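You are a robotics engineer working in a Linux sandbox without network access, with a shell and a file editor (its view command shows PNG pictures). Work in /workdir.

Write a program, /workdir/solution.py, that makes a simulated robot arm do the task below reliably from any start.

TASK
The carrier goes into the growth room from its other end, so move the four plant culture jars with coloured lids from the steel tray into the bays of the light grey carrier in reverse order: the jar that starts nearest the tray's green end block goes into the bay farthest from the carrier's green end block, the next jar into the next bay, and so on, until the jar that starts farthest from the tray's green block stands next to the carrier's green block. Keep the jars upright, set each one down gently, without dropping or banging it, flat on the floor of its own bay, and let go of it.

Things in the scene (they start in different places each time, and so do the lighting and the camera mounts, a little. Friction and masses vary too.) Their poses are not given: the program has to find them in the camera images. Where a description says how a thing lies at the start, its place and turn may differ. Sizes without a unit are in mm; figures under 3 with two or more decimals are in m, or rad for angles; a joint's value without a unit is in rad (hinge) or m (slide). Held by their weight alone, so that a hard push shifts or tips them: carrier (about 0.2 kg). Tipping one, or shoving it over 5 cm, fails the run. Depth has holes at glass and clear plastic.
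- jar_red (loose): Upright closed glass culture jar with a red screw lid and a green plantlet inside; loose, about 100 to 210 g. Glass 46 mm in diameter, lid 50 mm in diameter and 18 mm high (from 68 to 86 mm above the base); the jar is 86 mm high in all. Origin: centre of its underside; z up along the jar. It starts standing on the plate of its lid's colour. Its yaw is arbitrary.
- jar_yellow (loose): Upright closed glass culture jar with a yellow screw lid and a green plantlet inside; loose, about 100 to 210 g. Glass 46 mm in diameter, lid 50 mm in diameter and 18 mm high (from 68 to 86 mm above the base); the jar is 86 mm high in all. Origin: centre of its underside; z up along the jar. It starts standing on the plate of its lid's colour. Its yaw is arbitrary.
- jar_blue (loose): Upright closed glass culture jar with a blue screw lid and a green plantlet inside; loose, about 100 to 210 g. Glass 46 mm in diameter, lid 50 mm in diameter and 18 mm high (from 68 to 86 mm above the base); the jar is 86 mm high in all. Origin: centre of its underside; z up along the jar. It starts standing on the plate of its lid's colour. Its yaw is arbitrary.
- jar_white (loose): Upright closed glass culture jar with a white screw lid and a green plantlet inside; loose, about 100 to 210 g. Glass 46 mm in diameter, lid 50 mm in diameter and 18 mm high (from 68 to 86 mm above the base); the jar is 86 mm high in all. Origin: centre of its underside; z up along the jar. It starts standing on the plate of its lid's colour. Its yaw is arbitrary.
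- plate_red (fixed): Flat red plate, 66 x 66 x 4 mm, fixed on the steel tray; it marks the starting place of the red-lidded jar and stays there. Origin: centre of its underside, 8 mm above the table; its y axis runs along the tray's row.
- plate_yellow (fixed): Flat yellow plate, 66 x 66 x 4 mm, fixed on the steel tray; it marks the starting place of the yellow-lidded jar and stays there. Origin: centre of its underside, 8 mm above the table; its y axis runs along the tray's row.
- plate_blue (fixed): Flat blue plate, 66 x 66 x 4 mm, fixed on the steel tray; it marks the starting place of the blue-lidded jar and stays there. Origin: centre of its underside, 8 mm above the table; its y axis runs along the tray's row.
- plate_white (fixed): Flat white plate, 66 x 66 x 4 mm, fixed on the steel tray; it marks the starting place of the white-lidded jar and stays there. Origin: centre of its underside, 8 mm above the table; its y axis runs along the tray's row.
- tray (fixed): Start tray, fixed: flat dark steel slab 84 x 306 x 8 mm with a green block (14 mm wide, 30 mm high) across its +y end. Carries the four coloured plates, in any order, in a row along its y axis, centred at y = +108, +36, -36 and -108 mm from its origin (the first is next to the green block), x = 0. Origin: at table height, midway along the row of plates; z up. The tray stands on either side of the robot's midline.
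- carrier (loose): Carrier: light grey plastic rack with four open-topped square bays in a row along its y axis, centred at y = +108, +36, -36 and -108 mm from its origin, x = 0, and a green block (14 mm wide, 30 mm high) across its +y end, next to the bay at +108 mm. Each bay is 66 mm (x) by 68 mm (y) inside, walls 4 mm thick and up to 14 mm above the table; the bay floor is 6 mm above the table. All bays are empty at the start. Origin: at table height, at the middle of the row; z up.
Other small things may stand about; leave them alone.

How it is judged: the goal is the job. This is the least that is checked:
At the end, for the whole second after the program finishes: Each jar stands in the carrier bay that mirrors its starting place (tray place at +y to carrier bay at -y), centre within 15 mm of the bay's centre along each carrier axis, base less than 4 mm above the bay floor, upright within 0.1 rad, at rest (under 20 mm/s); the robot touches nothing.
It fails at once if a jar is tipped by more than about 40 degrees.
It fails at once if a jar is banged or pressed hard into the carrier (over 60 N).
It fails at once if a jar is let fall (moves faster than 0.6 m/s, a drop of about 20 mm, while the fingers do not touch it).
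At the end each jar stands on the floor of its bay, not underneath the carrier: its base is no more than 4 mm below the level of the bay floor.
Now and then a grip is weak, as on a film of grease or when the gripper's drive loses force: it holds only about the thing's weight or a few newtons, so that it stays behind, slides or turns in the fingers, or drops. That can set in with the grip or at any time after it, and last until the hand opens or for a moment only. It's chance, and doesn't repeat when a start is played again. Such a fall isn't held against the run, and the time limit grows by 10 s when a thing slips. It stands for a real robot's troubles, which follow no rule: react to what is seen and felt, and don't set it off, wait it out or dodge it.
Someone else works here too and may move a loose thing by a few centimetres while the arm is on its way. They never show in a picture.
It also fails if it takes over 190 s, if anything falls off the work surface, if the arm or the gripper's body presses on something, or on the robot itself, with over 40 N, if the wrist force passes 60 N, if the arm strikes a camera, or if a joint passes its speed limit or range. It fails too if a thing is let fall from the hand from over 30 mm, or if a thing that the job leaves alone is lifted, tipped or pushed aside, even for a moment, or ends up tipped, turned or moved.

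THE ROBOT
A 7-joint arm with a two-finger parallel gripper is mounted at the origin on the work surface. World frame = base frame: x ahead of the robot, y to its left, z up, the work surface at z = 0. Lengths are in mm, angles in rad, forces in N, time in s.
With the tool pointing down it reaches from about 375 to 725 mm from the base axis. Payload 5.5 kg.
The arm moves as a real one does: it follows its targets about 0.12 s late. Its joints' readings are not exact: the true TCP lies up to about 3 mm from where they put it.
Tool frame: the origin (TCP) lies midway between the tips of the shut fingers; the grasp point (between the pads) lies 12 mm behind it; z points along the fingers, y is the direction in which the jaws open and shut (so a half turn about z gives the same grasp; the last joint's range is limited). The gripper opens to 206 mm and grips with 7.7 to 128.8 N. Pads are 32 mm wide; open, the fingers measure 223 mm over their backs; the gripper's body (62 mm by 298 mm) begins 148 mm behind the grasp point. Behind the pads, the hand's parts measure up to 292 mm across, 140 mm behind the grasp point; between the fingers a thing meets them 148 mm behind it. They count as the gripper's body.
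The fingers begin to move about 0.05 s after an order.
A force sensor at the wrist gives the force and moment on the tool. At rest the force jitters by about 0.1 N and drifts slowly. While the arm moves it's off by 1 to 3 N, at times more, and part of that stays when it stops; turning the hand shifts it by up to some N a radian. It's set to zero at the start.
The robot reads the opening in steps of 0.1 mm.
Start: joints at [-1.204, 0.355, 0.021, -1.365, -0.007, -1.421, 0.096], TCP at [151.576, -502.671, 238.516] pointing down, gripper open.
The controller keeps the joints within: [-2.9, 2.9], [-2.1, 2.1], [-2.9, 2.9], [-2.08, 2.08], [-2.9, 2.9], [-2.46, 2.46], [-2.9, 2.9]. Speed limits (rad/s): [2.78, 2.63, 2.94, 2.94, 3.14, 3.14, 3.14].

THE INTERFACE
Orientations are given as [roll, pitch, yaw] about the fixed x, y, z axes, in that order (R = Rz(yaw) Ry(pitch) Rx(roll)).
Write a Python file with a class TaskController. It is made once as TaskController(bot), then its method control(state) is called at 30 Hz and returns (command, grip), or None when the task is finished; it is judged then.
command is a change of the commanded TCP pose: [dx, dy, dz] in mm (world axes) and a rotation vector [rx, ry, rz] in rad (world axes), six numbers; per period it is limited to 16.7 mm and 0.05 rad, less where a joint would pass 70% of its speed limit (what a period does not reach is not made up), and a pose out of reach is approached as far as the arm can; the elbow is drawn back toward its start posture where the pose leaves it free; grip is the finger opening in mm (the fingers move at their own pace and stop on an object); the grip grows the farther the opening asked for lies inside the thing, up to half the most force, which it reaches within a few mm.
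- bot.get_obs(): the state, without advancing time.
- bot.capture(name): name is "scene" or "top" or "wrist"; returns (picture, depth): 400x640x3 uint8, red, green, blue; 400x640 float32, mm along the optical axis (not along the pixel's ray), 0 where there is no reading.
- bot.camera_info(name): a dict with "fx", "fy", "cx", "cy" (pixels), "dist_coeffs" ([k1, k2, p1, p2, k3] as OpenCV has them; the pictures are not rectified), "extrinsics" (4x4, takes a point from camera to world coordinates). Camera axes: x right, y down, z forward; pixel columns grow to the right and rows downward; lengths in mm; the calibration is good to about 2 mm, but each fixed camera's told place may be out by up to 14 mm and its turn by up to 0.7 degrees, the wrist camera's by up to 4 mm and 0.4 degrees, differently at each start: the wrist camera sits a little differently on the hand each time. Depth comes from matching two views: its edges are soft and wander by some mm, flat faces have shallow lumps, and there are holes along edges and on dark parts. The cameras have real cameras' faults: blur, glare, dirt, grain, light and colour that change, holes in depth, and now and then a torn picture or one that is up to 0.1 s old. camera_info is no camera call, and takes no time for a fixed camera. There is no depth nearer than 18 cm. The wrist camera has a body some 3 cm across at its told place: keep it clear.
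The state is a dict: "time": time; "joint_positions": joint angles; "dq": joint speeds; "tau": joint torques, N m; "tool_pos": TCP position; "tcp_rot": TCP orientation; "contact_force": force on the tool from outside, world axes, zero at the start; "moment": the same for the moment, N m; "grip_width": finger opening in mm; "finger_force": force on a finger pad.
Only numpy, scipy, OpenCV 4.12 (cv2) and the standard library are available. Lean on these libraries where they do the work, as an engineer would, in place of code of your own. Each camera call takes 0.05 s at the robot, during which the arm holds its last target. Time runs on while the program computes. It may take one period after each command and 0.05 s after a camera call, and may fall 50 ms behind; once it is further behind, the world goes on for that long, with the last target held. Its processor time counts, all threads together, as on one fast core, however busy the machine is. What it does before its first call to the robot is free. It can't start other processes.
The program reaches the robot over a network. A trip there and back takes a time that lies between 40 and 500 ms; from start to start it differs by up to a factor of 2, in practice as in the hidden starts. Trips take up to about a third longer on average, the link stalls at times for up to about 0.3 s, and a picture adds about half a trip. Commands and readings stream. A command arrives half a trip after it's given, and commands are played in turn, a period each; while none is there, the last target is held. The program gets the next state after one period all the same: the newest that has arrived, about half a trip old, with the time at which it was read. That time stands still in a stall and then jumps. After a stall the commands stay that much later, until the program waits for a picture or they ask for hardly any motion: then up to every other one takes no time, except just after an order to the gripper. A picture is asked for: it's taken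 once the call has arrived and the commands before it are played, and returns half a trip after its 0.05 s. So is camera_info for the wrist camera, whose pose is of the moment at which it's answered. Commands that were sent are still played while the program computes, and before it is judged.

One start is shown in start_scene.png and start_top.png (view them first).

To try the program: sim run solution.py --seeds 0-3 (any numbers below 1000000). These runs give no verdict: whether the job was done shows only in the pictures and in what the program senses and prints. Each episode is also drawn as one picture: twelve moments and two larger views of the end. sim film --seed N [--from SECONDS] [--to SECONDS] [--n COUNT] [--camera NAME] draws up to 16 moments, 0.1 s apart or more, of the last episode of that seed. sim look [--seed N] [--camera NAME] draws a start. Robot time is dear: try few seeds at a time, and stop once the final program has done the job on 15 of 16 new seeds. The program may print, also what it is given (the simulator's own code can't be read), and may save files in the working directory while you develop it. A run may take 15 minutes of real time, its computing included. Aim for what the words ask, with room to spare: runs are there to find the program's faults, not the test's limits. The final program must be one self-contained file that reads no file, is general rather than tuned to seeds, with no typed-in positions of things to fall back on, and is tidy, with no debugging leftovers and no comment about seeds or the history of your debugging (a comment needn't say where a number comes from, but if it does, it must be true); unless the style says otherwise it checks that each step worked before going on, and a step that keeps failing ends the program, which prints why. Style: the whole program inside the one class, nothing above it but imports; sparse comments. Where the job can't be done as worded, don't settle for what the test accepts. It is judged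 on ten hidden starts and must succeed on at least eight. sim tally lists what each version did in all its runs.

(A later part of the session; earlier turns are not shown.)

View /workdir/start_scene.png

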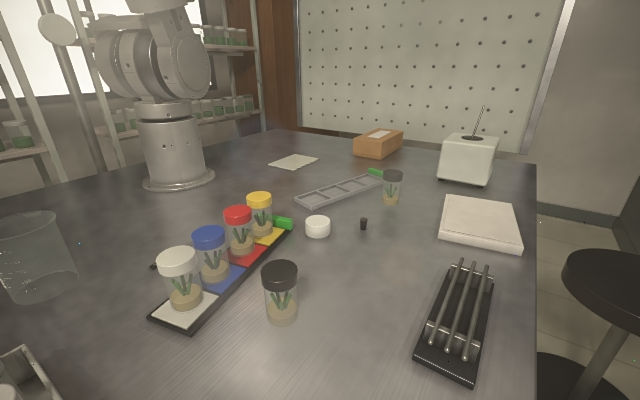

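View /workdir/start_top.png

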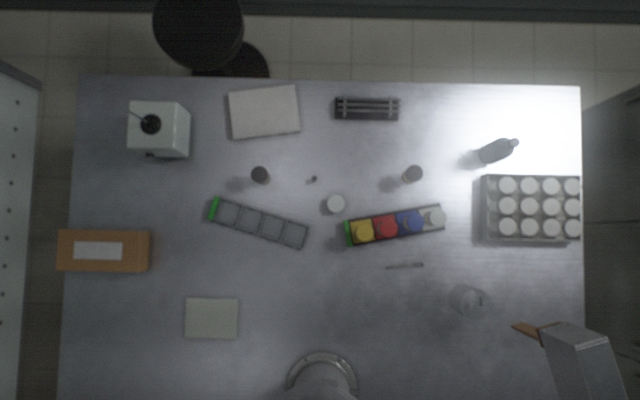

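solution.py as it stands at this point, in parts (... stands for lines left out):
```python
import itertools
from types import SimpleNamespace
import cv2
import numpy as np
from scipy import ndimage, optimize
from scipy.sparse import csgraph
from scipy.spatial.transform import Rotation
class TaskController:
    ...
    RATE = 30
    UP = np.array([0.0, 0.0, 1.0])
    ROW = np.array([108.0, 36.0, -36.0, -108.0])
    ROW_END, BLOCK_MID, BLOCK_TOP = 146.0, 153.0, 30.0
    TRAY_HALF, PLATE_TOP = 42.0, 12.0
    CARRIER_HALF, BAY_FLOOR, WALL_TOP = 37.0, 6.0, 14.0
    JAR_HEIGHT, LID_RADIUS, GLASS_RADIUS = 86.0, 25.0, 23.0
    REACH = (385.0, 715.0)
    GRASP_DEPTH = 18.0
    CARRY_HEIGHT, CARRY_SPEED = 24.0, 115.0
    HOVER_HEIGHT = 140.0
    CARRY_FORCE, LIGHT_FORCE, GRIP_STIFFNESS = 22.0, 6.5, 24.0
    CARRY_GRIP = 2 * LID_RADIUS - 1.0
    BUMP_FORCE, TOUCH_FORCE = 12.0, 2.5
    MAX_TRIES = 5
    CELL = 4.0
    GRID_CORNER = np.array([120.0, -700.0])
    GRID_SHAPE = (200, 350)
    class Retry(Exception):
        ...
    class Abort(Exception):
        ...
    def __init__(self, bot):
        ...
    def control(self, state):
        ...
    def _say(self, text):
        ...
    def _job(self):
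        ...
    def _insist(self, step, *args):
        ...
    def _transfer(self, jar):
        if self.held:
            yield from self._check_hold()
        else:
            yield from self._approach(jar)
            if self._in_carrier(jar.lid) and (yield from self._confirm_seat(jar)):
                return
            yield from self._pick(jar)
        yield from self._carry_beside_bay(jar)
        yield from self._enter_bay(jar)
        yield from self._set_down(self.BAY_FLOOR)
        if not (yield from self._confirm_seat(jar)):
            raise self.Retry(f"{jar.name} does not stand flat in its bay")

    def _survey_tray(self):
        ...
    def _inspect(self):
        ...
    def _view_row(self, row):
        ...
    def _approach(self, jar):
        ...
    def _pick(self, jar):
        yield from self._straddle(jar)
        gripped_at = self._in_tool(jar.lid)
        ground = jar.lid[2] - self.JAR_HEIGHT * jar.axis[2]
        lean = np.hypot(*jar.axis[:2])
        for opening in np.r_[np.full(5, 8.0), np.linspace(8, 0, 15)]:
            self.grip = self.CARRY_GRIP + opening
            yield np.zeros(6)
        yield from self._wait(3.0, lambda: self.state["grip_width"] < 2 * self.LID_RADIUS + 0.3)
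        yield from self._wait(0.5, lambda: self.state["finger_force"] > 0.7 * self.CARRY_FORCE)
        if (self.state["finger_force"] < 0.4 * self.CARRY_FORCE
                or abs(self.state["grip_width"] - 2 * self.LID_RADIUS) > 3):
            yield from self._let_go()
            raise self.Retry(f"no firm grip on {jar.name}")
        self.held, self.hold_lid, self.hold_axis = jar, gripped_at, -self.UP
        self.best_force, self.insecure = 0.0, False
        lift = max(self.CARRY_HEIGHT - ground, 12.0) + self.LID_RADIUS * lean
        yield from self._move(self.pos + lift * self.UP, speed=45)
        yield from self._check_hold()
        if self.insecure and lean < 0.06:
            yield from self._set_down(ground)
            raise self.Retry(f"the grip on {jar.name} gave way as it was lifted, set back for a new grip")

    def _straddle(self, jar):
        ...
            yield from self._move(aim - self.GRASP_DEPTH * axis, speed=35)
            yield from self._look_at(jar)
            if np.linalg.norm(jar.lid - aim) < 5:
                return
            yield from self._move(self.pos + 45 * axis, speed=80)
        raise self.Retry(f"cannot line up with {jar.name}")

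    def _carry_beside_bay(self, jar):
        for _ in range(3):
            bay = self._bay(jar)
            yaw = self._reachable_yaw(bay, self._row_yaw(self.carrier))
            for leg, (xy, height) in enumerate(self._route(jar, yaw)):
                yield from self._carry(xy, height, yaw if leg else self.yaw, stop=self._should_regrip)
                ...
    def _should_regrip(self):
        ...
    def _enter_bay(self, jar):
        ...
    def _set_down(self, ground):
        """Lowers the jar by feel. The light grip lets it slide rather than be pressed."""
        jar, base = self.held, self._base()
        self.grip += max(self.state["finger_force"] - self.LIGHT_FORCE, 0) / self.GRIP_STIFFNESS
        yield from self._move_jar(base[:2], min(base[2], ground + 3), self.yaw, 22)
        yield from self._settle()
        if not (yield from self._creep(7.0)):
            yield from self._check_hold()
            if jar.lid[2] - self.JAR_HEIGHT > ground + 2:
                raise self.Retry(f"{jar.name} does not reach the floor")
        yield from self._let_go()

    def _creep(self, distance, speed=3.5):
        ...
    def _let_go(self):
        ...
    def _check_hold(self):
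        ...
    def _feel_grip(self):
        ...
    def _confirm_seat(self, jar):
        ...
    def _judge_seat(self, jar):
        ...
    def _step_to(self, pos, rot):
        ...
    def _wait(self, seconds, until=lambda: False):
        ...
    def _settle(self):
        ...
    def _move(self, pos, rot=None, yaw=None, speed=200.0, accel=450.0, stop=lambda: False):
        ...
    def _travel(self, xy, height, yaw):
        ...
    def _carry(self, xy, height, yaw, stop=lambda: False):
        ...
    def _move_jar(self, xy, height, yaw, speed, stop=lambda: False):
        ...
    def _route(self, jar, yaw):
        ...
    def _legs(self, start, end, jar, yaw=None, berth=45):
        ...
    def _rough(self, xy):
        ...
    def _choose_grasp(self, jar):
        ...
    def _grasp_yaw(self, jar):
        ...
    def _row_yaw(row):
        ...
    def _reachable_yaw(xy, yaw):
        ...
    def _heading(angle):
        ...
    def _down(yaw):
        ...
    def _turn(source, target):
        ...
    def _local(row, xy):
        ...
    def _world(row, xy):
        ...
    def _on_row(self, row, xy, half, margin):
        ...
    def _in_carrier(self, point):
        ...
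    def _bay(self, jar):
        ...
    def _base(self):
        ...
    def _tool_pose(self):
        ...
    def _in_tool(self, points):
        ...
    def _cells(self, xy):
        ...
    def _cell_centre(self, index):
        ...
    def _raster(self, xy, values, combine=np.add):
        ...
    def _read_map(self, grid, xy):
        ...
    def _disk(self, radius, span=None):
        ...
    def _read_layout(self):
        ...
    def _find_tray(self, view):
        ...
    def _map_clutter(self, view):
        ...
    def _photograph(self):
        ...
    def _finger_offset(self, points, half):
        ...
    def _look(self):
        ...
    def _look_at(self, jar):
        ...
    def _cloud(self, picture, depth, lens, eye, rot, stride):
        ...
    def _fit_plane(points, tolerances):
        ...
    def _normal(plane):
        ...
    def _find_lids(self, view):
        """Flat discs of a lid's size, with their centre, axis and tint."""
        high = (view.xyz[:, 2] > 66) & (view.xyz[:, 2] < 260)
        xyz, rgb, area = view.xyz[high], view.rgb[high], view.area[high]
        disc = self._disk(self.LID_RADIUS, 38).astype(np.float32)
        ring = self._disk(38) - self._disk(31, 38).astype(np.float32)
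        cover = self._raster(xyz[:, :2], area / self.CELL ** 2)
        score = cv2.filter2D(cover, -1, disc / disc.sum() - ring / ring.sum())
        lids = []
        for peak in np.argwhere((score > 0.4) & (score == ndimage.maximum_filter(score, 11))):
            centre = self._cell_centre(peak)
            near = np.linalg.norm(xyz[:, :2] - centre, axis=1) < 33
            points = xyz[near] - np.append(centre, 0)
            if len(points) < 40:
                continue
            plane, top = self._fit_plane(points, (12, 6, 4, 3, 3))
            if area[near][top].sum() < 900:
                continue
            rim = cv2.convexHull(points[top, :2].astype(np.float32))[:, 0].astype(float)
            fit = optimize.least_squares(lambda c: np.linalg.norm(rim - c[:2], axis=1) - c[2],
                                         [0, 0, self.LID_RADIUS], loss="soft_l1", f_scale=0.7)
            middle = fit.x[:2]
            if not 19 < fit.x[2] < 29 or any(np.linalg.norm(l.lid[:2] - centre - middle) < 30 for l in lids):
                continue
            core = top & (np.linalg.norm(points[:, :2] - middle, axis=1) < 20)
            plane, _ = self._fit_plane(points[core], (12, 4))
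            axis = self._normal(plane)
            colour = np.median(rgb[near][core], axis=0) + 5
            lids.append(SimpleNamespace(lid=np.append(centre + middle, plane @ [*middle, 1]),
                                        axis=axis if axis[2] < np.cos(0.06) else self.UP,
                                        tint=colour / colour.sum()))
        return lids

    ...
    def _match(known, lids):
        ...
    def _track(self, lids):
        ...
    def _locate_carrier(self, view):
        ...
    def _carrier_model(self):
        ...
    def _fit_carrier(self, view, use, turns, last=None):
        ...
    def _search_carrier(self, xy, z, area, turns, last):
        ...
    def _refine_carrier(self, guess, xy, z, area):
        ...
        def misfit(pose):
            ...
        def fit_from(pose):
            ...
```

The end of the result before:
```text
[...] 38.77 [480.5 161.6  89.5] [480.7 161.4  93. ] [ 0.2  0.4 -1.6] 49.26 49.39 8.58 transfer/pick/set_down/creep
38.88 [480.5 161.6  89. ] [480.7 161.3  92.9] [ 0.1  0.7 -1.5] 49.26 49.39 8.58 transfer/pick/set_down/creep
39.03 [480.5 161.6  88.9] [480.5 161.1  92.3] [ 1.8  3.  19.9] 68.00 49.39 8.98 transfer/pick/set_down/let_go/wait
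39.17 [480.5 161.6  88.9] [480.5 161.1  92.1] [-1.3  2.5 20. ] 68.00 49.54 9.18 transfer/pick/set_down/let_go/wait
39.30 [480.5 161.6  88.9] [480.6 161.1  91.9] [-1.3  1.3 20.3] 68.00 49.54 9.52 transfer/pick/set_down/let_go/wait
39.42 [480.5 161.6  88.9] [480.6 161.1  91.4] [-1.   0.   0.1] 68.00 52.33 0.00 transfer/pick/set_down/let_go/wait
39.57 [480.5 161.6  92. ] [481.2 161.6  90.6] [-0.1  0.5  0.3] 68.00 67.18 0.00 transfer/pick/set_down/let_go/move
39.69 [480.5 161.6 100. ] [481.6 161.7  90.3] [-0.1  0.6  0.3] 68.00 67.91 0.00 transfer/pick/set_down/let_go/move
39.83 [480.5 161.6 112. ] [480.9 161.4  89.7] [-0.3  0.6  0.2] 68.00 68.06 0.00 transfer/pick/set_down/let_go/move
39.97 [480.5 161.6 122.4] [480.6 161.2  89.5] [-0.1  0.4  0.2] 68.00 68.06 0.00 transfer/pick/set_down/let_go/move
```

```bash
cd /workdir; python3 - <<'E'
s=open('solution.py').read()
def rep(a,b):
    global s
    assert s.count(a)==1,(a,s.count(a)); s=s.replace(a,b)
rep('''        self.grip += max(self.state["finger_force"] - self.LIGHT_FORCE, 0) / self.GRIP_STIFFNESS
        yield from self._move_jar(base[:2], min(base[2], ground + 3), self.yaw, 22)
''','''        light_grip = self.CARRY_GRIP + (self.best_force - self.LIGHT_FORCE) / self.GRIP_STIFFNESS
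        if self.state["finger_force"] > 0.7 * self.best_force:
            self.grip = light_grip
        yield from self._move_jar(base[:2], min(base[2], ground + 3), self.yaw, 22)
        self.grip = light_grip
''')
rep("self.best_force, self.insecure = 0.0, False",'self.best_force, self.insecure = self.state["finger_force"], False')
open('solution.py','w').write(s)
E
cat > fault2.py <<'E'

_Dev=TaskController
class TaskController(_Dev):
    def __init__(s,bot):
        super().__init__(bot); s.done=set(); s.drop=0
    def control(s,st):
        r=super().control(st)
        if r is None: return r
        ph=s._stack()
        if s.held is not None and s.held.name not in s.done and not s.drop:
            n=s.held.name; b=s._base()
            go={'jar 4':False,'jar 3':'carry_beside' in ph and abs(s._local(s.tray,b[:2])[0])>20,
                'jar 2':'set_down' in ph and b[2]<21,'jar 1':False}[n]
            if go: s.done.add(n); s.drop=12; s.g=49.6 if n=='jar 3' else 51.; print('  FAULT',n,round(st['time'],1))
        if s.drop:
            s.drop-=1; return r[0],s.g
        return r
E
cat solution.py devtail.py fault2.py > dev.py; sim run dev.py --seeds 25; awk 'length>118' solution.py; sed -n 1,400p solution.py
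```

```text
seed 25: ran (124.27 s, 2.42 s of it while the program computed)
  peaks (forces smoothed over 0.04 s; joint_speed as a share of its limit): {'wrist_N': 12.38, 'joint_speed': 0.25}
  printed:
       carrier moved 22.8 [ 2.77  4.28 -0.01]
    [ 31.6 s] jar 4 stands in its bay, 0.5 mm off centre
      FAULT jar 3 42.6
       ff 43.08 9.15 49.69 transfer/carry_beside_bay/carry/move_jar/move
       ff 43.43 15.19 49.69 transfer/carry_beside_bay/check_hold/check_hold/look/photograph/wait
       hold 44.0 [ -0.8  -0.5 -17.5] [ -0.6  -0.3 -18. ] [-0. -0. -1.] maxF 1.9
    [ 48.2 s] trying again: the grip on jar 3 gave way, set down for a new grip
       jar moved 50.3 jar 3 [  0.3   1.  -25.6] [ 460. -289.   86.] [0. 0. 1.]
    [ 72.4 s] jar 3 stands in its bay, 1.1 mm off centre
      FAULT jar 2 90.6
    [ 97.4 s] jar 2 stands in its bay, 1.4 mm off centre
    [120.4 s] jar 1 stands in its bay, 1.3 mm off centre
    [122.6 s] done: all four jars stand in their bays
    d/run_533_-253.pkl shift [ 1.1 -7.2] fo [-2.8 -2.8  0. ]
seed 25 drawn, picture: /workdir/pics/film_34_25.png
1 run
import itertools
from types import SimpleNamespace

import cv2
import numpy as np
from scipy import ndimage, optimize
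from scipy.sparse import csgraph
from scipy.spatial.transform import Rotation


class TaskController:
    """Moves four culture jars from the tray into the carrier, in reverse order.

    The top camera gives the layout, the wrist camera guides and checks every step.
    Jars travel low, slowly and round obstacles, so that one that slips can land upright.
    Units: mm, rad, N, s. A row's pose is (x, y, turn about z).
    """

    RATE = 30
    UP = np.array([0.0, 0.0, 1.0])
    ROW = np.array([108.0, 36.0, -36.0, -108.0])
    ROW_END, BLOCK_MID, BLOCK_TOP = 146.0, 153.0, 30.0
    TRAY_HALF, PLATE_TOP = 42.0, 12.0
    CARRIER_HALF, BAY_FLOOR, WALL_TOP = 37.0, 6.0, 14.0
    JAR_HEIGHT, LID_RADIUS, GLASS_RADIUS = 86.0, 25.0, 23.0
    REACH = (385.0, 715.0)

    GRASP_DEPTH = 18.0
    CARRY_HEIGHT, CARRY_SPEED = 24.0, 115.0
    HOVER_HEIGHT = 140.0
    CARRY_FORCE, LIGHT_FORCE, GRIP_STIFFNESS = 22.0, 6.5, 24.0
    CARRY_GRIP = 2 * LID_RADIUS - 1.0
    BUMP_FORCE, TOUCH_FORCE = 12.0, 2.5
    MAX_TRIES = 5

    CELL = 4.0
    GRID_CORNER = np.array([120.0, -700.0])
    GRID_SHAPE = (200, 350)

    class Retry(Exception):
        """A step went wrong and may be tried again."""

    class Abort(Exception):
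        """The job cannot go on."""

    def __init__(self, bot):
        self.bot = bot
        self.model = self._carrier_model()
        self.jars, self.strangers = [], []
        self.held = None
        self.finger_offset = None
        self.map_shift = np.zeros(2)
        self.steps = self._job()

    def control(self, state):
        self.state = state
        try:
            command = next(self.steps)
        except StopIteration:
            return None
        except (self.Abort, self.Retry) as why:
            self._say(f"stopped, job not done: {why}")
            return None
        return command, self.grip

    def _say(self, text):
        print(f"[{self.state['time']:5.1f} s] {text}")

    # The job

    def _job(self):
        self.pos, self.rot = self._tool_pose()
        self.yaw = self.state["tcp_rot"][2]
        self.grip = 84.0
        yield from self._insist(self._read_layout)
        yield from self._insist(self._survey_tray)
        # Filling toward the camera's side keeps the next bay in its view.
        order = sorted(self.jars, key=lambda jar: -self._bay(jar)[1])
        for _ in range(3):
            for jar in order:
                if jar.seat is None:
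                    yield from self._insist(self._transfer, jar)
            yield from self._insist(self._inspect)
            if all(jar.seat is not None for jar in order):
                self._say("done: all four jars stand in their bays")
                return
        raise self.Abort("the jars do not stay in their bays")

    def _insist(self, step, *args):
        for _ in range(self.MAX_TRIES):
            try:
                return (yield from step(*args))
            except self.Retry as why:
                reason = str(why)
                self._say(f"trying again: {reason}")
        raise self.Abort(f"{self.MAX_TRIES} tries failed, the last because {reason}")

    def _transfer(self, jar):
        if self.held:
            yield from self._check_hold()
        else:
            yield from self._approach(jar)
            if self._in_carrier(jar.lid) and (yield from self._confirm_seat(jar)):
                return
            yield from self._pick(jar)
        yield from self._carry_beside_bay(jar)
        yield from self._enter_bay(jar)
        yield from self._set_down(self.BAY_FLOOR)
        if not (yield from self._confirm_seat(jar)):
            raise self.Retry(f"{jar.name} does not stand flat in its bay")

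    def _survey_tray(self):
        """Ties the top camera's map to the arm, by the lids that both cameras see."""
        yield from self._view_row(self.tray)
        lids = self._find_lids((yield from self._photograph()))
        pairs = self._match(self.jars, lids)
        if len(pairs) < 3:
            raise self.Retry("the wrist camera does not see the row of jars")
        shift = np.median([seen.lid[:2] - jar.lid[:2] for jar, seen in pairs], axis=0)
        self.map_shift = shift
        for place in [self.tray, self.carrier] + [j.lid for j in self.jars + self.strangers]:
            place[:2] += shift
        self._track(lids)

    def _inspect(self):
        yield from self._view_row(self.carrier)
        view = yield from self._look()
        self._locate_carrier(view)
        for jar in self.jars:
            if not jar.seen:
                raise self.Retry(f"{jar.name} is not seen in the carrier")
            if not self._judge_seat(jar):
                self._say(f"{jar.name} is out of place")

    def _view_row(self, row):
        yaw = self._reachable_yaw(row[:2], self._row_yaw(row))
        yield from self._travel(row[:2] - 45 * self._heading(yaw), 240.0, yaw)

    def _approach(self, jar):
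        """Finds the jar from a little behind it, where its neighbours show too."""
        for height in (self.HOVER_HEIGHT, 240.0):
            yaw = self._reachable_yaw(jar.lid[:2], self._grasp_yaw(jar))
            yield from self._travel(jar.lid[:2] - 45 * self._heading(yaw), height, yaw)
            yield from self._look()
            if jar.seen:
                return
        raise self.Retry(f"{jar.name} is not seen standing anywhere near")

    def _pick(self, jar):
        yield from self._straddle(jar)
        gripped_at = self._in_tool(jar.lid)
        ground = jar.lid[2] - self.JAR_HEIGHT * jar.axis[2]
        lean = np.hypot(*jar.axis[:2])
        for opening in np.r_[np.full(5, 8.0), np.linspace(8, 0, 15)]:
            self.grip = self.CARRY_GRIP + opening
            yield np.zeros(6)
        yield from self._wait(3.0, lambda: self.state["grip_width"] < 2 * self.LID_RADIUS + 0.3)
        yield from self._wait(0.5, lambda: self.state["finger_force"] > 0.7 * self.CARRY_FORCE)
        if (self.state["finger_force"] < 0.4 * self.CARRY_FORCE
                or abs(self.state["grip_width"] - 2 * self.LID_RADIUS) > 3):
            yield from self._let_go()
            raise self.Retry(f"no firm grip on {jar.name}")
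        self.held, self.hold_lid, self.hold_axis = jar, gripped_at, -self.UP
        self.best_force, self.insecure = self.state["finger_force"], False
        lift = max(self.CARRY_HEIGHT - ground, 12.0) + self.LID_RADIUS * lean
        yield from self._move(self.pos + lift * self.UP, speed=45)
        yield from self._check_hold()
        if self.insecure and lean < 0.06:
            yield from self._set_down(ground)
            raise self.Retry(f"the grip on {jar.name} gave way as it was lifted, set back for a new grip")

    def _straddle(self, jar):
        """Brings the open fingers down on both sides of the lid."""
        for _ in range(4):
            aim = jar.lid.copy()
            yaw, self.grip = self._choose_grasp(jar)
            axis = jar.axis
            rot = self._turn(self.UP, axis) * self._down(yaw)
            yield from self._move(aim + 16 * axis, rot, yaw)
            yield from self._look_at(jar)
            if np.linalg.norm(jar.lid - aim) > 5:
                continue
            aim = jar.lid.copy()
            yield from self._move(aim - self.GRASP_DEPTH * axis, speed=35)
            yield from self._look_at(jar)
            if np.linalg.norm(jar.lid - aim) < 5:
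                return
            yield from self._move(self.pos + 45 * axis, speed=80)
        raise self.Retry(f"cannot line up with {jar.name}")

    def _carry_beside_bay(self, jar):
        for _ in range(3):
            bay = self._bay(jar)
            yaw = self._reachable_yaw(bay, self._row_yaw(self.carrier))
            for leg, (xy, height) in enumerate(self._route(jar, yaw)):
                yield from self._carry(xy, height, yaw if leg else self.yaw, stop=self._should_regrip)
                if self._should_regrip():
                    break
            view = yield from self._check_hold()
            if self._should_regrip():
                yield from self._set_down(0.0)
                raise self.Retry(f"the grip on {jar.name} gave way, set down for a new grip")
            self._locate_carrier(view)
            if abs(self._local(self.carrier, self._base()[:2])[1] - jar.bay) < 10:
                return
            self._say("the carrier is not where it was")
        raise self.Retry("the carrier keeps moving")

    def _should_regrip(self):
        return self.insecure and not self._rough(self._base()[:2])

    def _enter_bay(self, jar):
        for _ in range(4):
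            bay = self._bay(jar)
            yaw = self._reachable_yaw(bay, self._row_yaw(self.carrier))
            height, _ = self._legs(self._base()[:2], bay, jar, yaw, berth=10)
            yield from self._carry(bay, height, yaw)
            self._locate_carrier((yield from self._check_hold()))
            if np.linalg.norm(self._bay(jar) - self._base()[:2]) < 6:
                height = min(self._base()[2], self.CARRY_HEIGHT)
                yield from self._move_jar(self._bay(jar), height, self.yaw, 80)
                return
        raise self.Retry(f"cannot line {jar.name} up with its bay")

    def _set_down(self, ground):
        """Lowers the jar by feel. The light grip lets it slide rather than be pressed."""
        jar, base = self.held, self._base()
        light_grip = self.CARRY_GRIP + (self.best_force - self.LIGHT_FORCE) / self.GRIP_STIFFNESS
        if self.state["finger_force"] > 0.7 * self.best_force:
            self.grip = light_grip
        yield from self._move_jar(base[:2], min(base[2], ground + 3), self.yaw, 22)
        self.grip = light_grip
        yield from self._settle()
        if not (yield from self._creep(7.0)):
            yield from self._check_hold()
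            if jar.lid[2] - self.JAR_HEIGHT > ground + 2:
                raise self.Retry(f"{jar.name} does not reach the floor")
        yield from self._let_go()

    def _creep(self, distance, speed=3.5):
        rest = self.state["contact_force"][2]
        step = speed / self.RATE
        for tick in range(int(distance / step) + self.RATE):
            if self.state["contact_force"][2] - rest > self.TOUCH_FORCE:
                return True
            yield self._step_to(self.pos - (step if tick * step < distance else 0) * self.UP, self.rot)
        return False

    def _let_go(self):
        self.held = None
        self.grip = 68.0
        yield from self._wait(3.0, lambda: self.state["grip_width"] > 60)
        if self.state["grip_width"] < 60:
            raise self.Abort("the gripper does not open")
        yield from self._move(self.pos - 40 * self.rot.apply(self.UP), speed=100)

    def _check_hold(self):
        """Measures the jar's pose in the hand. Returns the view."""
        jar, self.grip = self.held, self.CARRY_GRIP
        jar.lid = self._base() + self.JAR_HEIGHT * self.UP
        for _ in range(3):
            view = yield from self._look()
            yield from self._feel_grip()
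            if jar.seen:
                lid, axis = self._in_tool(jar.lid), self._tool_pose()[1].inv().apply(jar.axis)
                if np.hypot(*axis[:2]) < 0.06:
                    axis = -self.UP
                self.insecure |= lid[2] - self.hold_lid[2] > 2.5 or np.linalg.norm(axis - self.hold_axis) > 0.08
                self.hold_lid, self.hold_axis = lid, axis
                return view
        raise self.Retry(f"{jar.name} is felt but not seen in the hand")

    def _feel_grip(self):
        """Notes a grip that weakens, and clears the hand away from a jar that is lost."""
        if not self.held or self.grip > self.CARRY_GRIP:
            return
        force = self.state["finger_force"]
        self.best_force = max(self.best_force, force)
        self.insecure |= force < 0.7 * self.best_force
        if force < 0.4 * self.CARRY_FORCE and self.state["grip_width"] < self.CARRY_GRIP + 0.15:
            jar, self.held = self.held, None
            jar.lid = np.append(self.state["tool_pos"][:2], self.JAR_HEIGHT)
            jar.axis = self.UP
            yield from self._move(self.pos + 35 * self.UP, speed=100)
            self.grip = 68.0
            raise self.Retry(f"{jar.name} slipped out of the hand")

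    def _confirm_seat(self, jar):
        yield from self._travel(jar.lid[:2] - 30 * self._heading(self.yaw), self.HOVER_HEIGHT, self.yaw)
        self._locate_carrier((yield from self._look_at(jar)))
        if self._judge_seat(jar):
            self._say(f"{jar.name} stands in its bay, "
                      f"{np.linalg.norm(jar.seat - [0, jar.bay]):.1f} mm off centre")
        return jar.seat is not None

    def _judge_seat(self, jar):
        seat = self._local(self.carrier, jar.lid[:2])
        good = (np.abs(seat - [0, jar.bay]).max() < 12 and jar.axis[2] > np.cos(0.08)
                and abs(jar.lid[2] - self.JAR_HEIGHT - self.BAY_FLOOR) < 3.5)
        jar.seat = seat if good else None
        return good

    # Motion

    def _step_to(self, pos, rot):
        command = np.append(pos - self.pos, (rot * self.rot.inv()).as_rotvec())
        self.pos, self.rot = pos, rot
        return command

    def _wait(self, seconds, until=lambda: False):
        for _ in range(round(seconds * self.RATE)):
            if until():
                return
            yield np.zeros(6)

    def _settle(self):
        yield from self._wait(2.0, lambda: np.linalg.norm(self.state["tool_pos"] - self.pos) < 2
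                              and np.abs(self.state["dq"]).max() < 0.015)

    def _move(self, pos, rot=None, yaw=None, speed=200.0, accel=450.0, stop=lambda: False):
        """A smooth straight move that backs off at a bump and ends if the jar is lost."""
        start, start_rot = self.pos, self.rot
        turn = np.zeros(3) if rot is None else (rot * start_rot.inv()).as_rotvec()
        start_yaw, swing = self.yaw, 0 if yaw is None else yaw - self.yaw
        length = np.linalg.norm(pos - start)
        extent = max(length, speed * np.linalg.norm(turn), 1e-3)
        peak = min(speed, np.sqrt(extent * accel))
        cruise, ramp = (np.ones(int(t * self.RATE) + 1) for t in (extent / peak, max(peak / accel, 0.3)))
        pace = np.convolve(cruise, ramp)
        rising = pos[2] - start[2] > 0.9 * length
        limit = np.inf if rising else np.linalg.norm(self.state["contact_force"]) + self.BUMP_FORCE
        trail = [(start, start_rot)]
        for share in np.cumsum(pace) / pace.sum():
            yield from self._feel_grip()
            if stop():
                return
            if np.linalg.norm(self.state["contact_force"]) > limit:
                for pose in reversed(trail[-self.RATE:]):
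                    yield self._step_to(*pose)
                yield from self._wait(1.0)
                raise self.Retry("the hand bumped into something")
            trail.append((start + share * (pos - start), Rotation.from_rotvec(share * turn) * start_rot))
            self.yaw = start_yaw + share * swing
            yield self._step_to(*trail[-1])

    def _travel(self, xy, height, yaw):
        """Moves the empty hand above everything on its way, and round the arm's base."""
        radius = np.linalg.norm(xy)
        xy = xy * np.clip(radius, *self.REACH) / radius
        path = np.linspace(self.pos[:2], xy, 60)
        radii = np.linalg.norm(path, axis=1)
        if radii.min() < min(self.REACH[0], radii[0]) - 10:
            via = path[np.argmin(radii)] * 1.25 * self.REACH[0] / radii.min()
            yield from self._travel(via, max(height, self.pos[2]), (self.yaw + yaw) / 2)
            path = np.linspace(via, xy, 60)
        safe = np.clip(self._read_map(self.clutter, path).max() + 20, 112, 240)
        if self.pos[2] < safe:
            yield from self._move(np.append(self.pos[:2], safe))
        yield from self._move(np.append(xy, max(height, safe)), self._down(yaw), yaw, speed=280)

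    def _carry(self, xy, height, yaw, stop=lambda: False):
        base = self._base()
        if abs(base[2] - height) > 4 or self.rot.apply(self.hold_axis)[2] < np.cos(0.05):
            yield from self._move_jar(base[:2], height, self.yaw, 80)
        yield from self._move_jar(xy, height, yaw, self.CARRY_SPEED, stop)

    def _move_jar(self, xy, height, yaw, speed, stop=lambda: False):
        """Takes the held jar's base to a point, upright however it sits in the fingers."""
        rot = self._down(yaw)
        rot = self._turn(rot.apply(self.hold_axis), self.UP) * rot
        pos = np.append(xy, height + self.JAR_HEIGHT) - rot.apply(self.hold_lid)
        yield from self._move(pos, rot, yaw, speed, stop=stop)

    # Planning

    def _route(self, jar, yaw):
        """The lowest and safest legs, as (end, height), to a place beside the jar's bay."""
        start, bay = self._base()[:2], self._bay(jar)
        offsets = np.array([-130, -105, -80, 80, 105, 130.0])[:, None]
        lanes = bay + offsets * self._heading(self.carrier[2])
        exits = start + offsets * self._heading(self.yaw + np.pi / 2)
        low, high = np.minimum(start, bay) - 150, np.maximum(start, bay) + 151
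        vias = np.mgrid[low[0]:high[0]:60, low[1]:high[1]:80].reshape(2, -1).T
        nodes = np.vstack([start, lanes, exits, vias])
        height, cost = self._legs(nodes[:, None], nodes[None], jar)
        height[0], cost[0] = self._legs(start, nodes, jar, self.yaw)
        total, before = csgraph.dijkstra(cost + 120, indices=0, return_predecessors=True)
        last_leg = self._legs(lanes, bay, jar, yaw, berth=10)[1] + 400 * self._rough(lanes)
        node = 1 + np.argmin(total[1:1 + len(lanes)] + last_leg)
        legs = []
        while node:
            legs.insert(0, (nodes[node], height[before[node], node]))
            node = before[node]
        return legs

    def _legs(self, start, end, jar, yaw=None, berth=45):
        """Height needed and cost of straight carries. With no yaw, the hand may turn.

        The berth is the room left round the carrier's block, in case it has been moved.
        """
```

```bash
cd /workdir; python3 - <<'E'
s=open('solution.py').read()
a='''            plane, _ = self._fit_plane(points[core], (12, 4))
'''
assert s.count(a)==1
s=s.replace(a,'''            if core.sum() < 20:
                continue
'''+a)
open('solution.py','w').write(s)
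E
sim run solution.py --seeds 100-107
```

```text
seed 100: ran (133.3 s, 2.21 s of it while the program computed)
  peaks (forces smoothed over 0.04 s; joint_speed as a share of its limit): {'wrist_N': 12.66, 'joint_speed': 0.29}
  printed:
    [ 21.4 s] trying again: the grip on jar 4 gave way, set down for a new grip
    [ 49.4 s] jar 4 stands in its bay, 0.4 mm off centre
    [ 78.0 s] jar 3 stands in its bay, 0.8 mm off centre
    [105.1 s] jar 2 stands in its bay, 0.3 mm off centre
    [129.4 s] jar 1 stands in its bay, 2.9 mm off centre
    [131.7 s] done: all four jars stand in their bays
seed 101: ran (121.69 s, 2.22 s of it while the program computed)
  peaks (forces smoothed over 0.04 s; joint_speed as a share of its limit): {'wrist_N': 12.09, 'joint_speed': 0.23}
  printed:
    [ 31.5 s] jar 4 stands in its bay, 0.5 mm off centre
    [ 57.4 s] jar 3 stands in its bay, 1.2 mm off centre
    [ 87.6 s] jar 2 stands in its bay, 0.2 mm off centre
    [117.7 s] jar 1 stands in its bay, 0.7 mm off centre
    [120.1 s] done: all four jars stand in their bays
seed 102: ran (122.12 s, 2.27 s of it while the program computed)
  peaks (forces smoothed over 0.04 s; joint_speed as a share of its limit): {'wrist_N': 10.67, 'joint_speed': 0.27}
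  printed:
    [ 32.7 s] jar 4 stands in its bay, 0.6 mm off centre
    [ 48.9 s] trying again: the grip on jar 3 gave way, set down for a new grip
    [ 72.0 s] jar 3 stands in its bay, 1.0 mm off centre
    [ 97.2 s] jar 2 stands in its bay, 0.5 mm off centre
    [118.5 s] jar 1 stands in its bay, 0.7 mm off centre
    [120.6 s] done: all four jars stand in their bays
seed 103: ran (113.7 s, 2.18 s of it while the program computed)
  peaks (forces smoothed over 0.04 s; joint_speed as a share of its limit): {'wrist_N': 12.5, 'joint_speed': 0.21}
  printed:
    [ 28.5 s] jar 4 stands in its bay, 1.0 mm off centre
    [ 51.7 s] jar 3 stands in its bay, 0.9 mm off centre
    [ 80.6 s] jar 2 stands in its bay, 0.7 mm off centre
    [109.7 s] jar 1 stands in its bay, 2.0 mm off centre
    [112.1 s] done: all four jars stand in their bays
seed 104: ran (110.16 s, 2.27 s of it while the program computed)
  peaks (forces smoothed over 0.04 s; joint_speed as a share of its limit): {'wrist_N': 12.61, 'joint_speed': 0.28}
  printed:
    [ 31.4 s] jar 4 stands in its bay, 0.3 mm off centre
    [ 58.7 s] jar 3 stands in its bay, 1.6 mm off centre
    [ 82.6 s] jar 2 stands in its bay, 0.7 mm off centre
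    [106.3 s] jar 1 stands in its bay, 1.2 mm off centre
    [108.6 s] done: all four jars stand in their bays
seed 105: ran (114.72 s, 2.24 s of it while the program computed)
  peaks (forces smoothed over 0.04 s; joint_speed as a share of its limit): {'wrist_N': 11.49, 'joint_speed': 0.23}
  printed:
    [ 32.4 s] jar 4 stands in its bay, 1.5 mm off centre
    [ 59.9 s] jar 3 stands in its bay, 2.0 mm off centre
    [ 86.7 s] jar 2 stands in its bay, 1.2 mm off centre
    [110.8 s] jar 1 stands in its bay, 1.0 mm off centre
    [113.1 s] done: all four jars stand in their bays
seed 106: ran (107.53 s, 2.13 s of it while the program computed)
  peaks (forces smoothed over 0.04 s; joint_speed as a share of its limit): {'wrist_N': 13.44, 'joint_speed': 0.26}
  printed:
    [ 27.4 s] jar 4 stands in its bay, 1.1 mm off centre
    [ 50.6 s] jar 3 stands in its bay, 0.6 mm off centre
    [ 75.2 s] jar 2 stands in its bay, 0.4 mm off centre
    [103.7 s] jar 1 stands in its bay, 0.7 mm off centre
    [106.0 s] done: all four jars stand in their bays
seed 107: ran (105.69 s, 2.27 s of it while the program computed)
  peaks (forces smoothed over 0.04 s; joint_speed as a share of its limit): {'wrist_N': 11.19, 'joint_speed': 0.22}
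  printed:
    [ 30.7 s] jar 4 stands in its bay, 1.2 mm off centre
    [ 55.5 s] jar 3 stands in its bay, 0.9 mm off centre
    [ 78.7 s] jar 2 stands in its bay, 0.4 mm off centre
    [102.0 s] jar 1 stands in its bay, 0.5 mm off centre
    [104.2 s] done: all four jars stand in their bays
seed 100 drawn, picture: /workdir/pics/film_42_100.png
seed 101 drawn, picture: /workdir/pics/film_42_101.png
seed 102 drawn, picture: /workdir/pics/film_42_102.png
seed 103 drawn, picture: /workdir/pics/film_42_103.png
seed 104 drawn, picture: /workdir/pics/film_42_104.png
seed 105 drawn, picture: /workdir/pics/film_42_105.png
seed 106 drawn, picture: /workdir/pics/film_42_106.png
seed 107 drawn, picture: /workdir/pics/film_42_107.png
8 run
```

```bash
cd /workdir; sim run solution.py --seeds 108-115; python3 - <<'E'
import cv2,glob,numpy as np
ims=[]
for s in range(100,116):
    im=cv2.imread(glob.glob(f'pics/film_*_{s}.png')[0])[675:]
    t=cv2.resize(np.hstack([im[:330,150:450],im[100:330,720:1100].repeat(1,0)[np.linspace(0,229,330).astype(int)]]),(480,260))
    cv2.putText(t,str(s),(4,20),0,.7,(0,255,255),2);ims.append(t)
cv2.imwrite('v.png',np.vstack([np.hstack(ims[i:i+4]) for i in range(0,16,4)]))
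E
sim tally
```

View /workdir/v.png

```text
seed 108: ran (110.32 s, 2.3 s of it while the program computed)
  peaks (forces smoothed over 0.04 s; joint_speed as a share of its limit): {'wrist_N': 12.0, 'joint_speed': 0.24}
  printed:
    [ 31.7 s] jar 4 stands in its bay, 0.8 mm off centre
    [ 58.5 s] jar 3 stands in its bay, 1.7 mm off centre
    [ 83.2 s] jar 2 stands in its bay, 1.9 mm off centre
    [106.6 s] jar 1 stands in its bay, 1.2 mm off centre
    [108.8 s] done: all four jars stand in their bays
seed 109: ran (136.23 s, 2.26 s of it while the program computed)
  peaks (forces smoothed over 0.04 s; joint_speed as a share of its limit): {'wrist_N': 11.53, 'joint_speed': 0.24}
  printed:
    [ 31.5 s] jar 4 stands in its bay, 0.4 mm off centre
    [ 44.6 s] trying again: the grip on jar 3 gave way as it was lifted, set back for a new grip
    [ 70.7 s] jar 3 stands in its bay, 0.5 mm off centre
    [ 99.2 s] jar 2 stands in its bay, 0.1 mm off centre
    [132.2 s] jar 1 stands in its bay, 1.8 mm off centre
    [134.6 s] done: all four jars stand in their bays
seed 110: ran (114.7 s, 2.33 s of it while the program computed)
  peaks (forces smoothed over 0.04 s; joint_speed as a share of its limit): {'wrist_N': 12.64, 'joint_speed': 0.24}
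  printed:
    [ 29.8 s] jar 4 stands in its bay, 0.8 mm off centre
    [ 54.6 s] jar 3 stands in its bay, 2.4 mm off centre
    [ 81.6 s] jar 2 stands in its bay, 2.0 mm off centre
    [110.8 s] jar 1 stands in its bay, 1.4 mm off centre
    [113.1 s] done: all four jars stand in their bays
seed 111: ran (120.68 s, 2.37 s of it while the program computed)
  peaks (forces smoothed over 0.04 s; joint_speed as a share of its limit): {'wrist_N': 13.75, 'joint_speed': 0.25}
  printed:
    [ 33.4 s] jar 4 stands in its bay, 0.7 mm off centre
    [ 61.2 s] jar 3 stands in its bay, 1.0 mm off centre
    [ 74.1 s] trying again: the grip on jar 2 gave way as it was lifted, set back for a new grip
    [ 95.0 s] jar 2 stands in its bay, 0.5 mm off centre
    [117.0 s] jar 1 stands in its bay, 0.6 mm off centre
    [119.2 s] done: all four jars stand in their bays
seed 112: ran (114.82 s, 2.27 s of it while the program computed)
  peaks (forces smoothed over 0.04 s; joint_speed as a share of its limit): {'wrist_N': 10.75, 'joint_speed': 0.32}
  printed:
    [ 34.2 s] jar 4 stands in its bay, 0.8 mm off centre
    [ 61.6 s] jar 3 stands in its bay, 0.5 mm off centre
    [ 87.3 s] jar 2 stands in its bay, 0.6 mm off centre
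    [111.1 s] jar 1 stands in its bay, 0.8 mm off centre
    [113.3 s] done: all four jars stand in their bays
seed 113: ran (114.78 s, 2.14 s of it while the program computed)
  peaks (forces smoothed over 0.04 s; joint_speed as a share of its limit): {'wrist_N': 11.33, 'joint_speed': 0.25}
  printed:
    [ 33.7 s] jar 4 stands in its bay, 0.5 mm off centre
    [ 61.2 s] jar 3 stands in its bay, 0.2 mm off centre
    [ 86.6 s] jar 2 stands in its bay, 0.6 mm off centre
    [111.0 s] jar 1 stands in its bay, 0.9 mm off centre
    [113.2 s] done: all four jars stand in their bays
seed 114: ran (118.38 s, 2.14 s of it while the program computed)
  peaks (forces smoothed over 0.04 s; joint_speed as a share of its limit): {'wrist_N': 11.63, 'joint_speed': 0.25}
  printed:
    [ 29.8 s] jar 4 stands in its bay, 0.7 mm off centre
    [ 55.9 s] jar 3 stands in its bay, 0.3 mm off centre
    [ 84.1 s] jar 2 stands in its bay, 0.8 mm off centre
    [114.5 s] jar 1 stands in its bay, 1.3 mm off centre
    [116.8 s] done: all four jars stand in their bays
seed 115: ran (110.49 s, 2.44 s of it while the program computed)
  peaks (forces smoothed over 0.04 s; joint_speed as a share of its limit): {'wrist_N': 13.14, 'joint_speed': 0.22}
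  printed:
    [ 31.2 s] jar 4 stands in its bay, 0.9 mm off centre
    [ 53.9 s] jar 3 stands in its bay, 1.7 mm off centre
    [ 78.2 s] jar 2 stands in its bay, 1.5 mm off centre
    [106.6 s] jar 1 stands in its bay, 0.9 mm off centre
    [108.9 s] done: all four jars stand in their bays
seed 108 drawn, picture: /workdir/pics/film_50_108.png
seed 109 drawn, picture: /workdir/pics/film_50_109.png
seed 110 drawn, picture: /workdir/pics/film_50_110.png
seed 111 drawn, picture: /workdir/pics/film_50_111.png
seed 112 drawn, picture: /workdir/pics/film_50_112.png
seed 113 drawn, picture: /workdir/pics/film_50_113.png
seed 114 drawn, picture: /workdir/pics/film_50_114.png
seed 115 drawn, picture: /workdir/pics/film_50_115.png
8 run
version 1, cap.py: 4 runs, on seeds 0-3; peak wrist force 0 N, highest fall 0 mm, largest shift of a thing to be left alone 0 mm
version 2, ex.py: 1 runs, on seeds 3; peak wrist force 21 N, highest fall 0 mm, largest shift of a thing to be left alone 0 mm
version 3, dev.py: 2 runs, on seeds 0-1; peak wrist force 17 N, highest fall 0 mm, largest shift of a thing to be left alone 0 mm
version 4, dev.py: 6 runs, on seeds 2-7; peak wrist force 24 N, highest fall 0 mm, largest shift of a thing to be left alone 0 mm
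version 5, dev.py: 8 runs, on seeds 8-15; peak wrist force 16 N, highest fall 0 mm, largest shift of a thing to be left alone 0 mm
version 6, dev.py: 3 runs, on seeds 16-18; peak wrist force 20 N, highest fall 24 mm, largest shift of a thing to be left alone 0 mm
version 7, dev.py: 3 runs, on seeds 16-18; peak wrist force 23 N, highest fall 32 mm, largest shift of a thing to be left alone 30 mm
version 8, dev.py: 6 runs, on seeds 19-24; peak wrist force 22 N, highest fall 0 mm, largest shift of a thing to be left alone 0 mm
version 9, dev.py: 1 runs, on seeds 25; peak wrist force 12 N, highest fall 5 mm, largest shift of a thing to be left alone 0 mm
version 10, solution.py as it stands: 16 runs, on seeds 100-115; peak wrist force 14 N, highest fall 0 mm, largest shift of a thing to be left alone 0 mm
```

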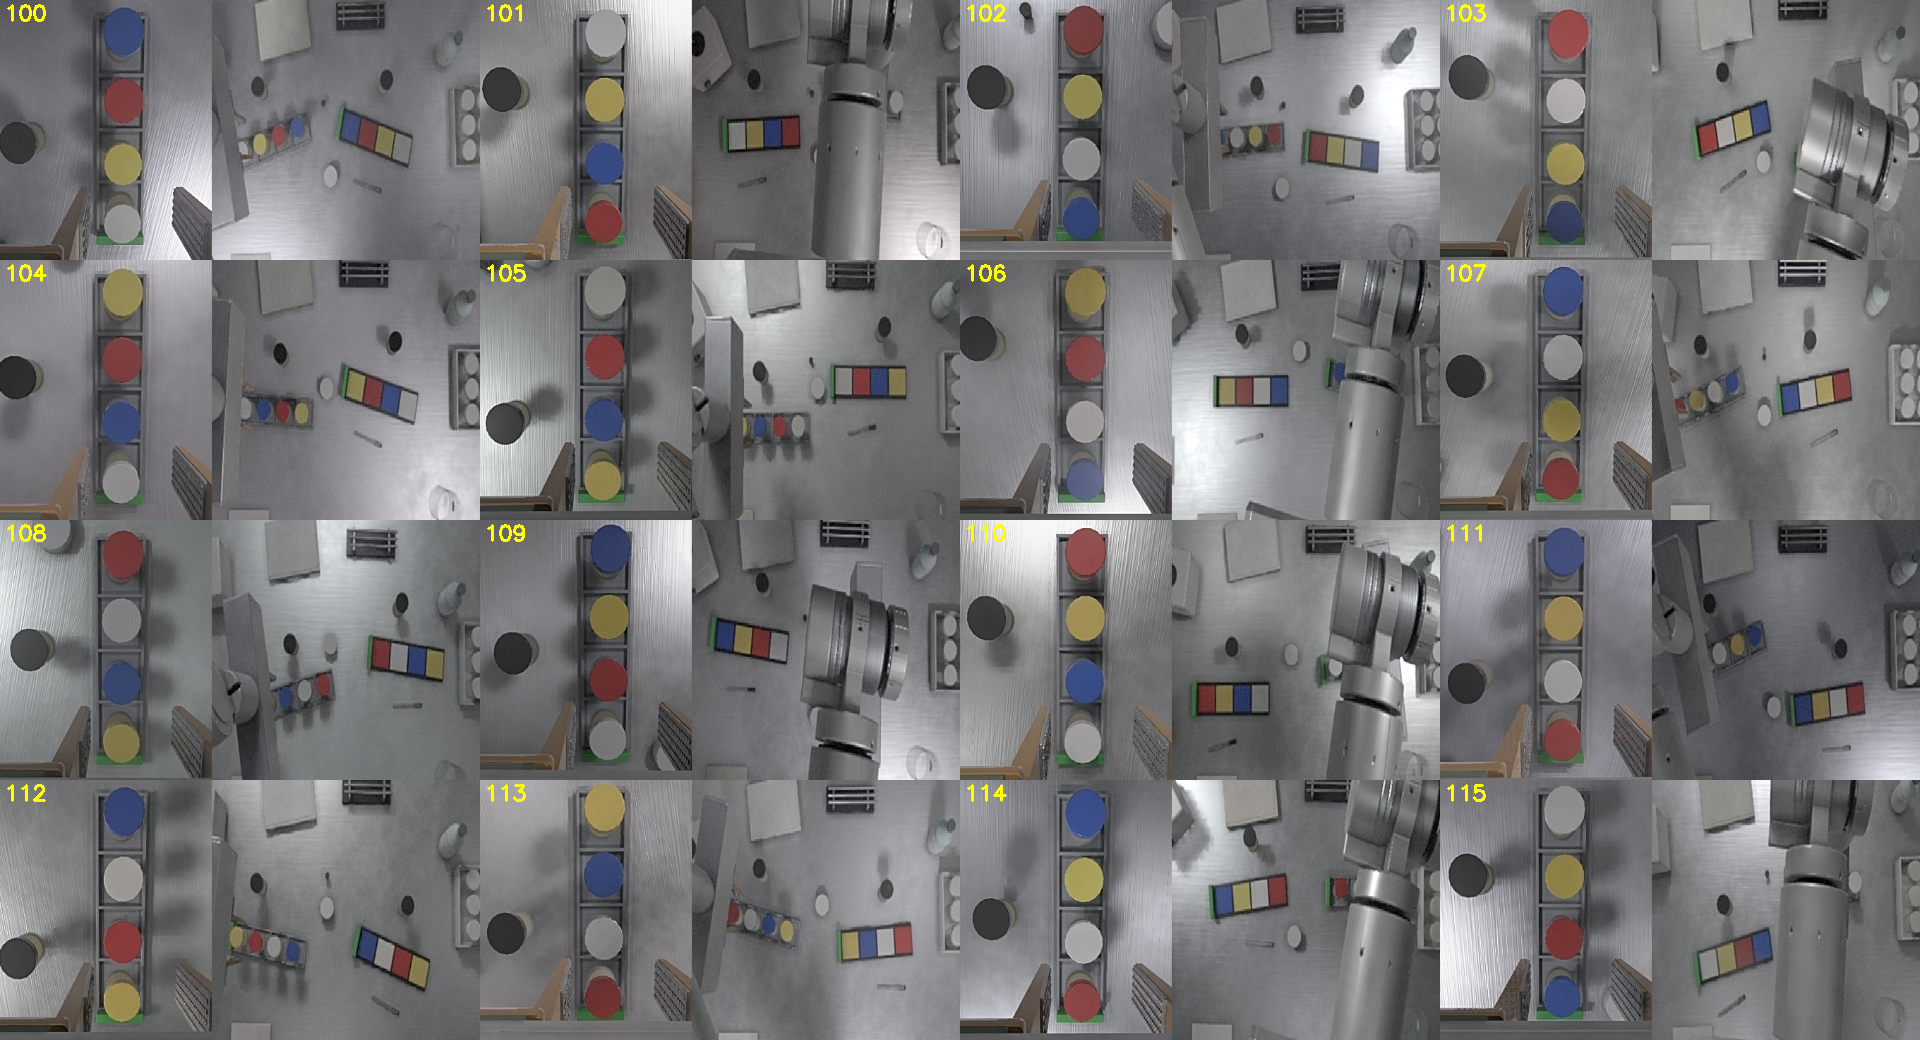

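```bash
cd /workdir; python3 - <<'E'
import cv2,pickle,numpy as np
rows=[]
for s,f in ((16,'531_164'),(17,'585_-217'),(18,'546_254')):
    a=pickle.load(open(f'd/run_{f}.pkl','rb'))[1][0][1][...,::-1]
    im=cv2.imread(f'pics/film_27_{s}.png')
    rows.append(np.hstack([cv2.resize(a[:,53:587],(600,450)),im[675:,600:],im[675:,:600]]))
cv2.imwrite('v.png',np.vstack(rows))
E
```

View /workdir/v.png

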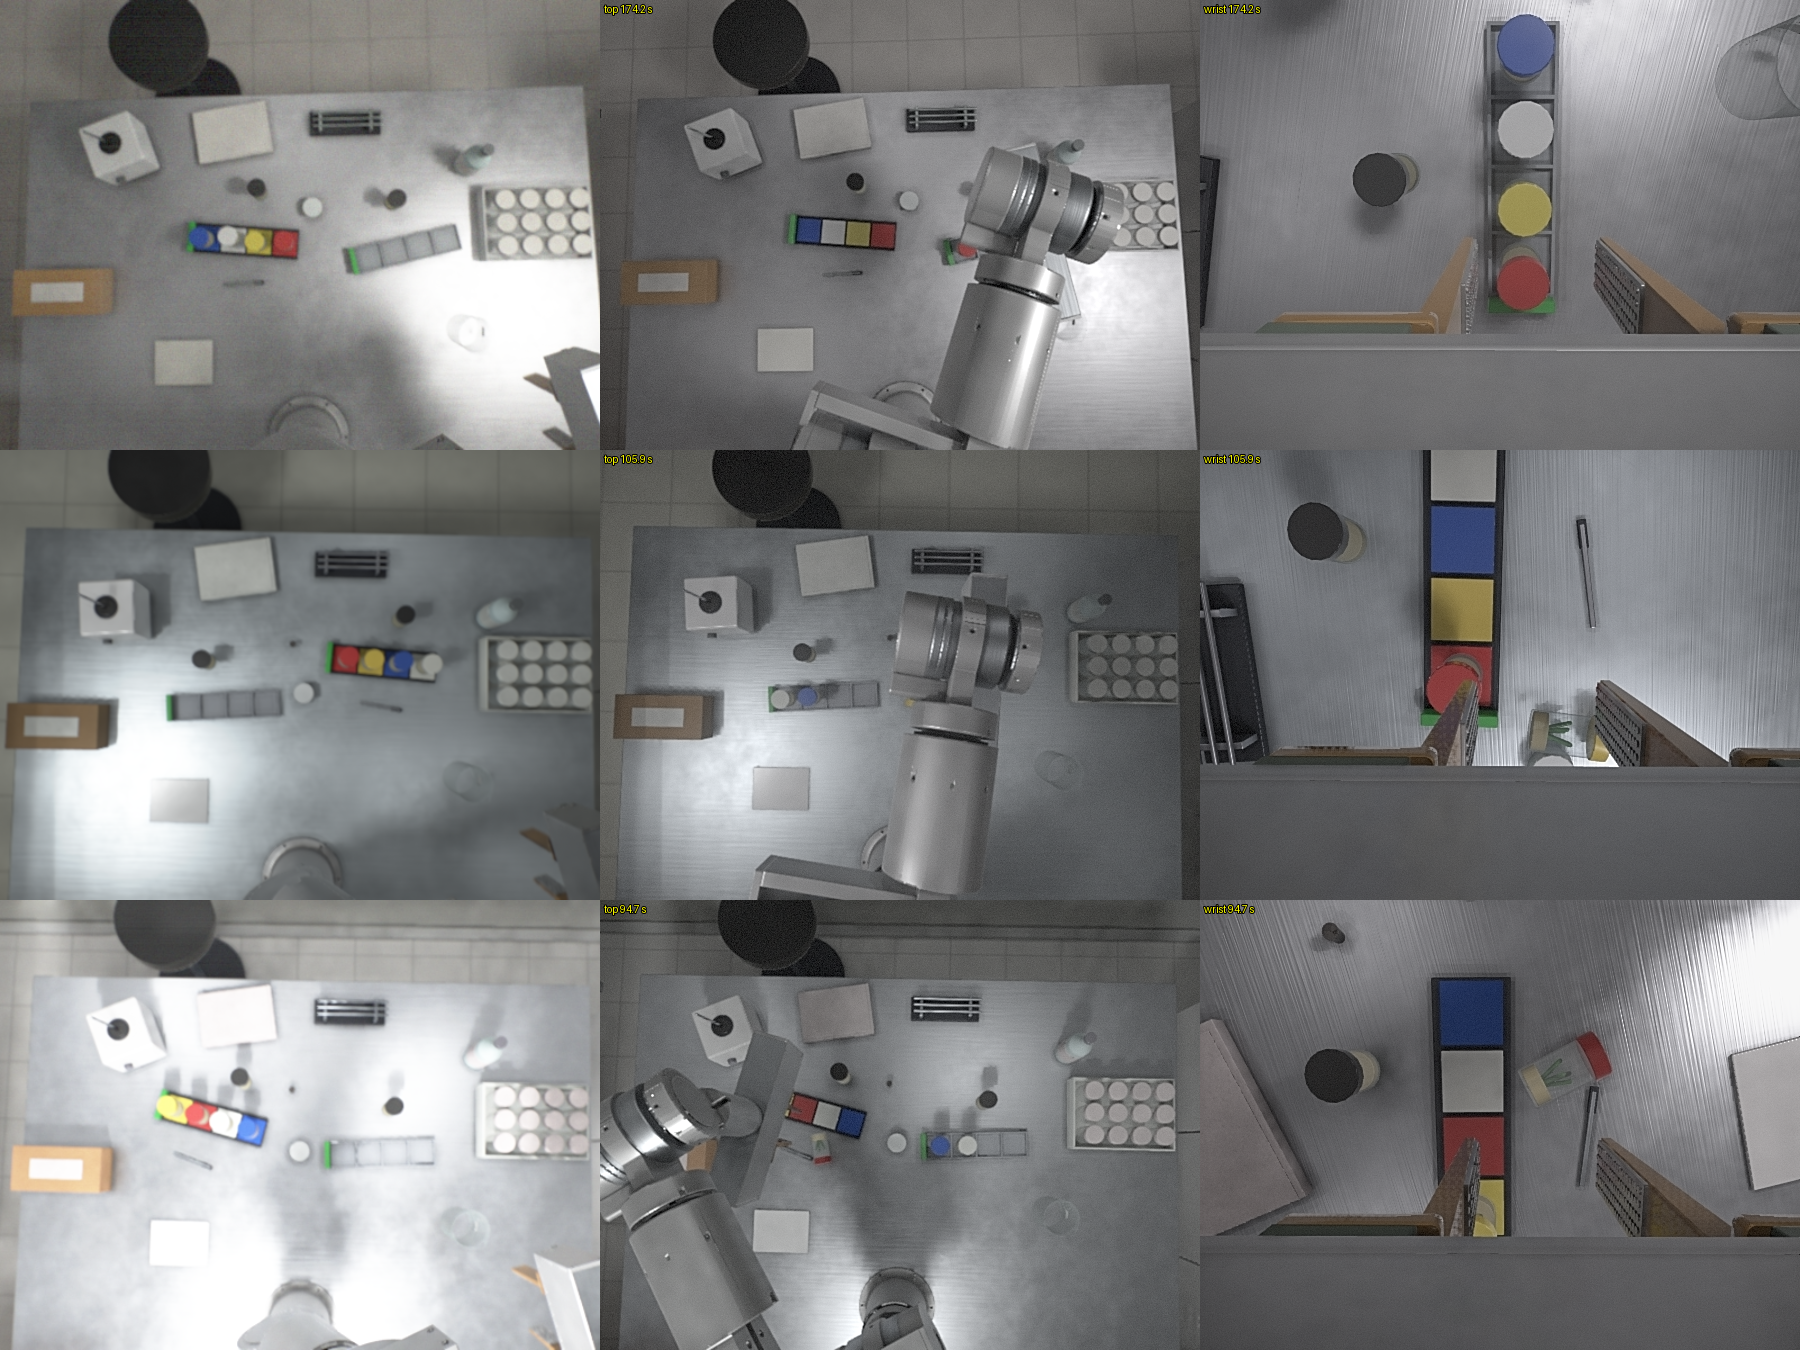

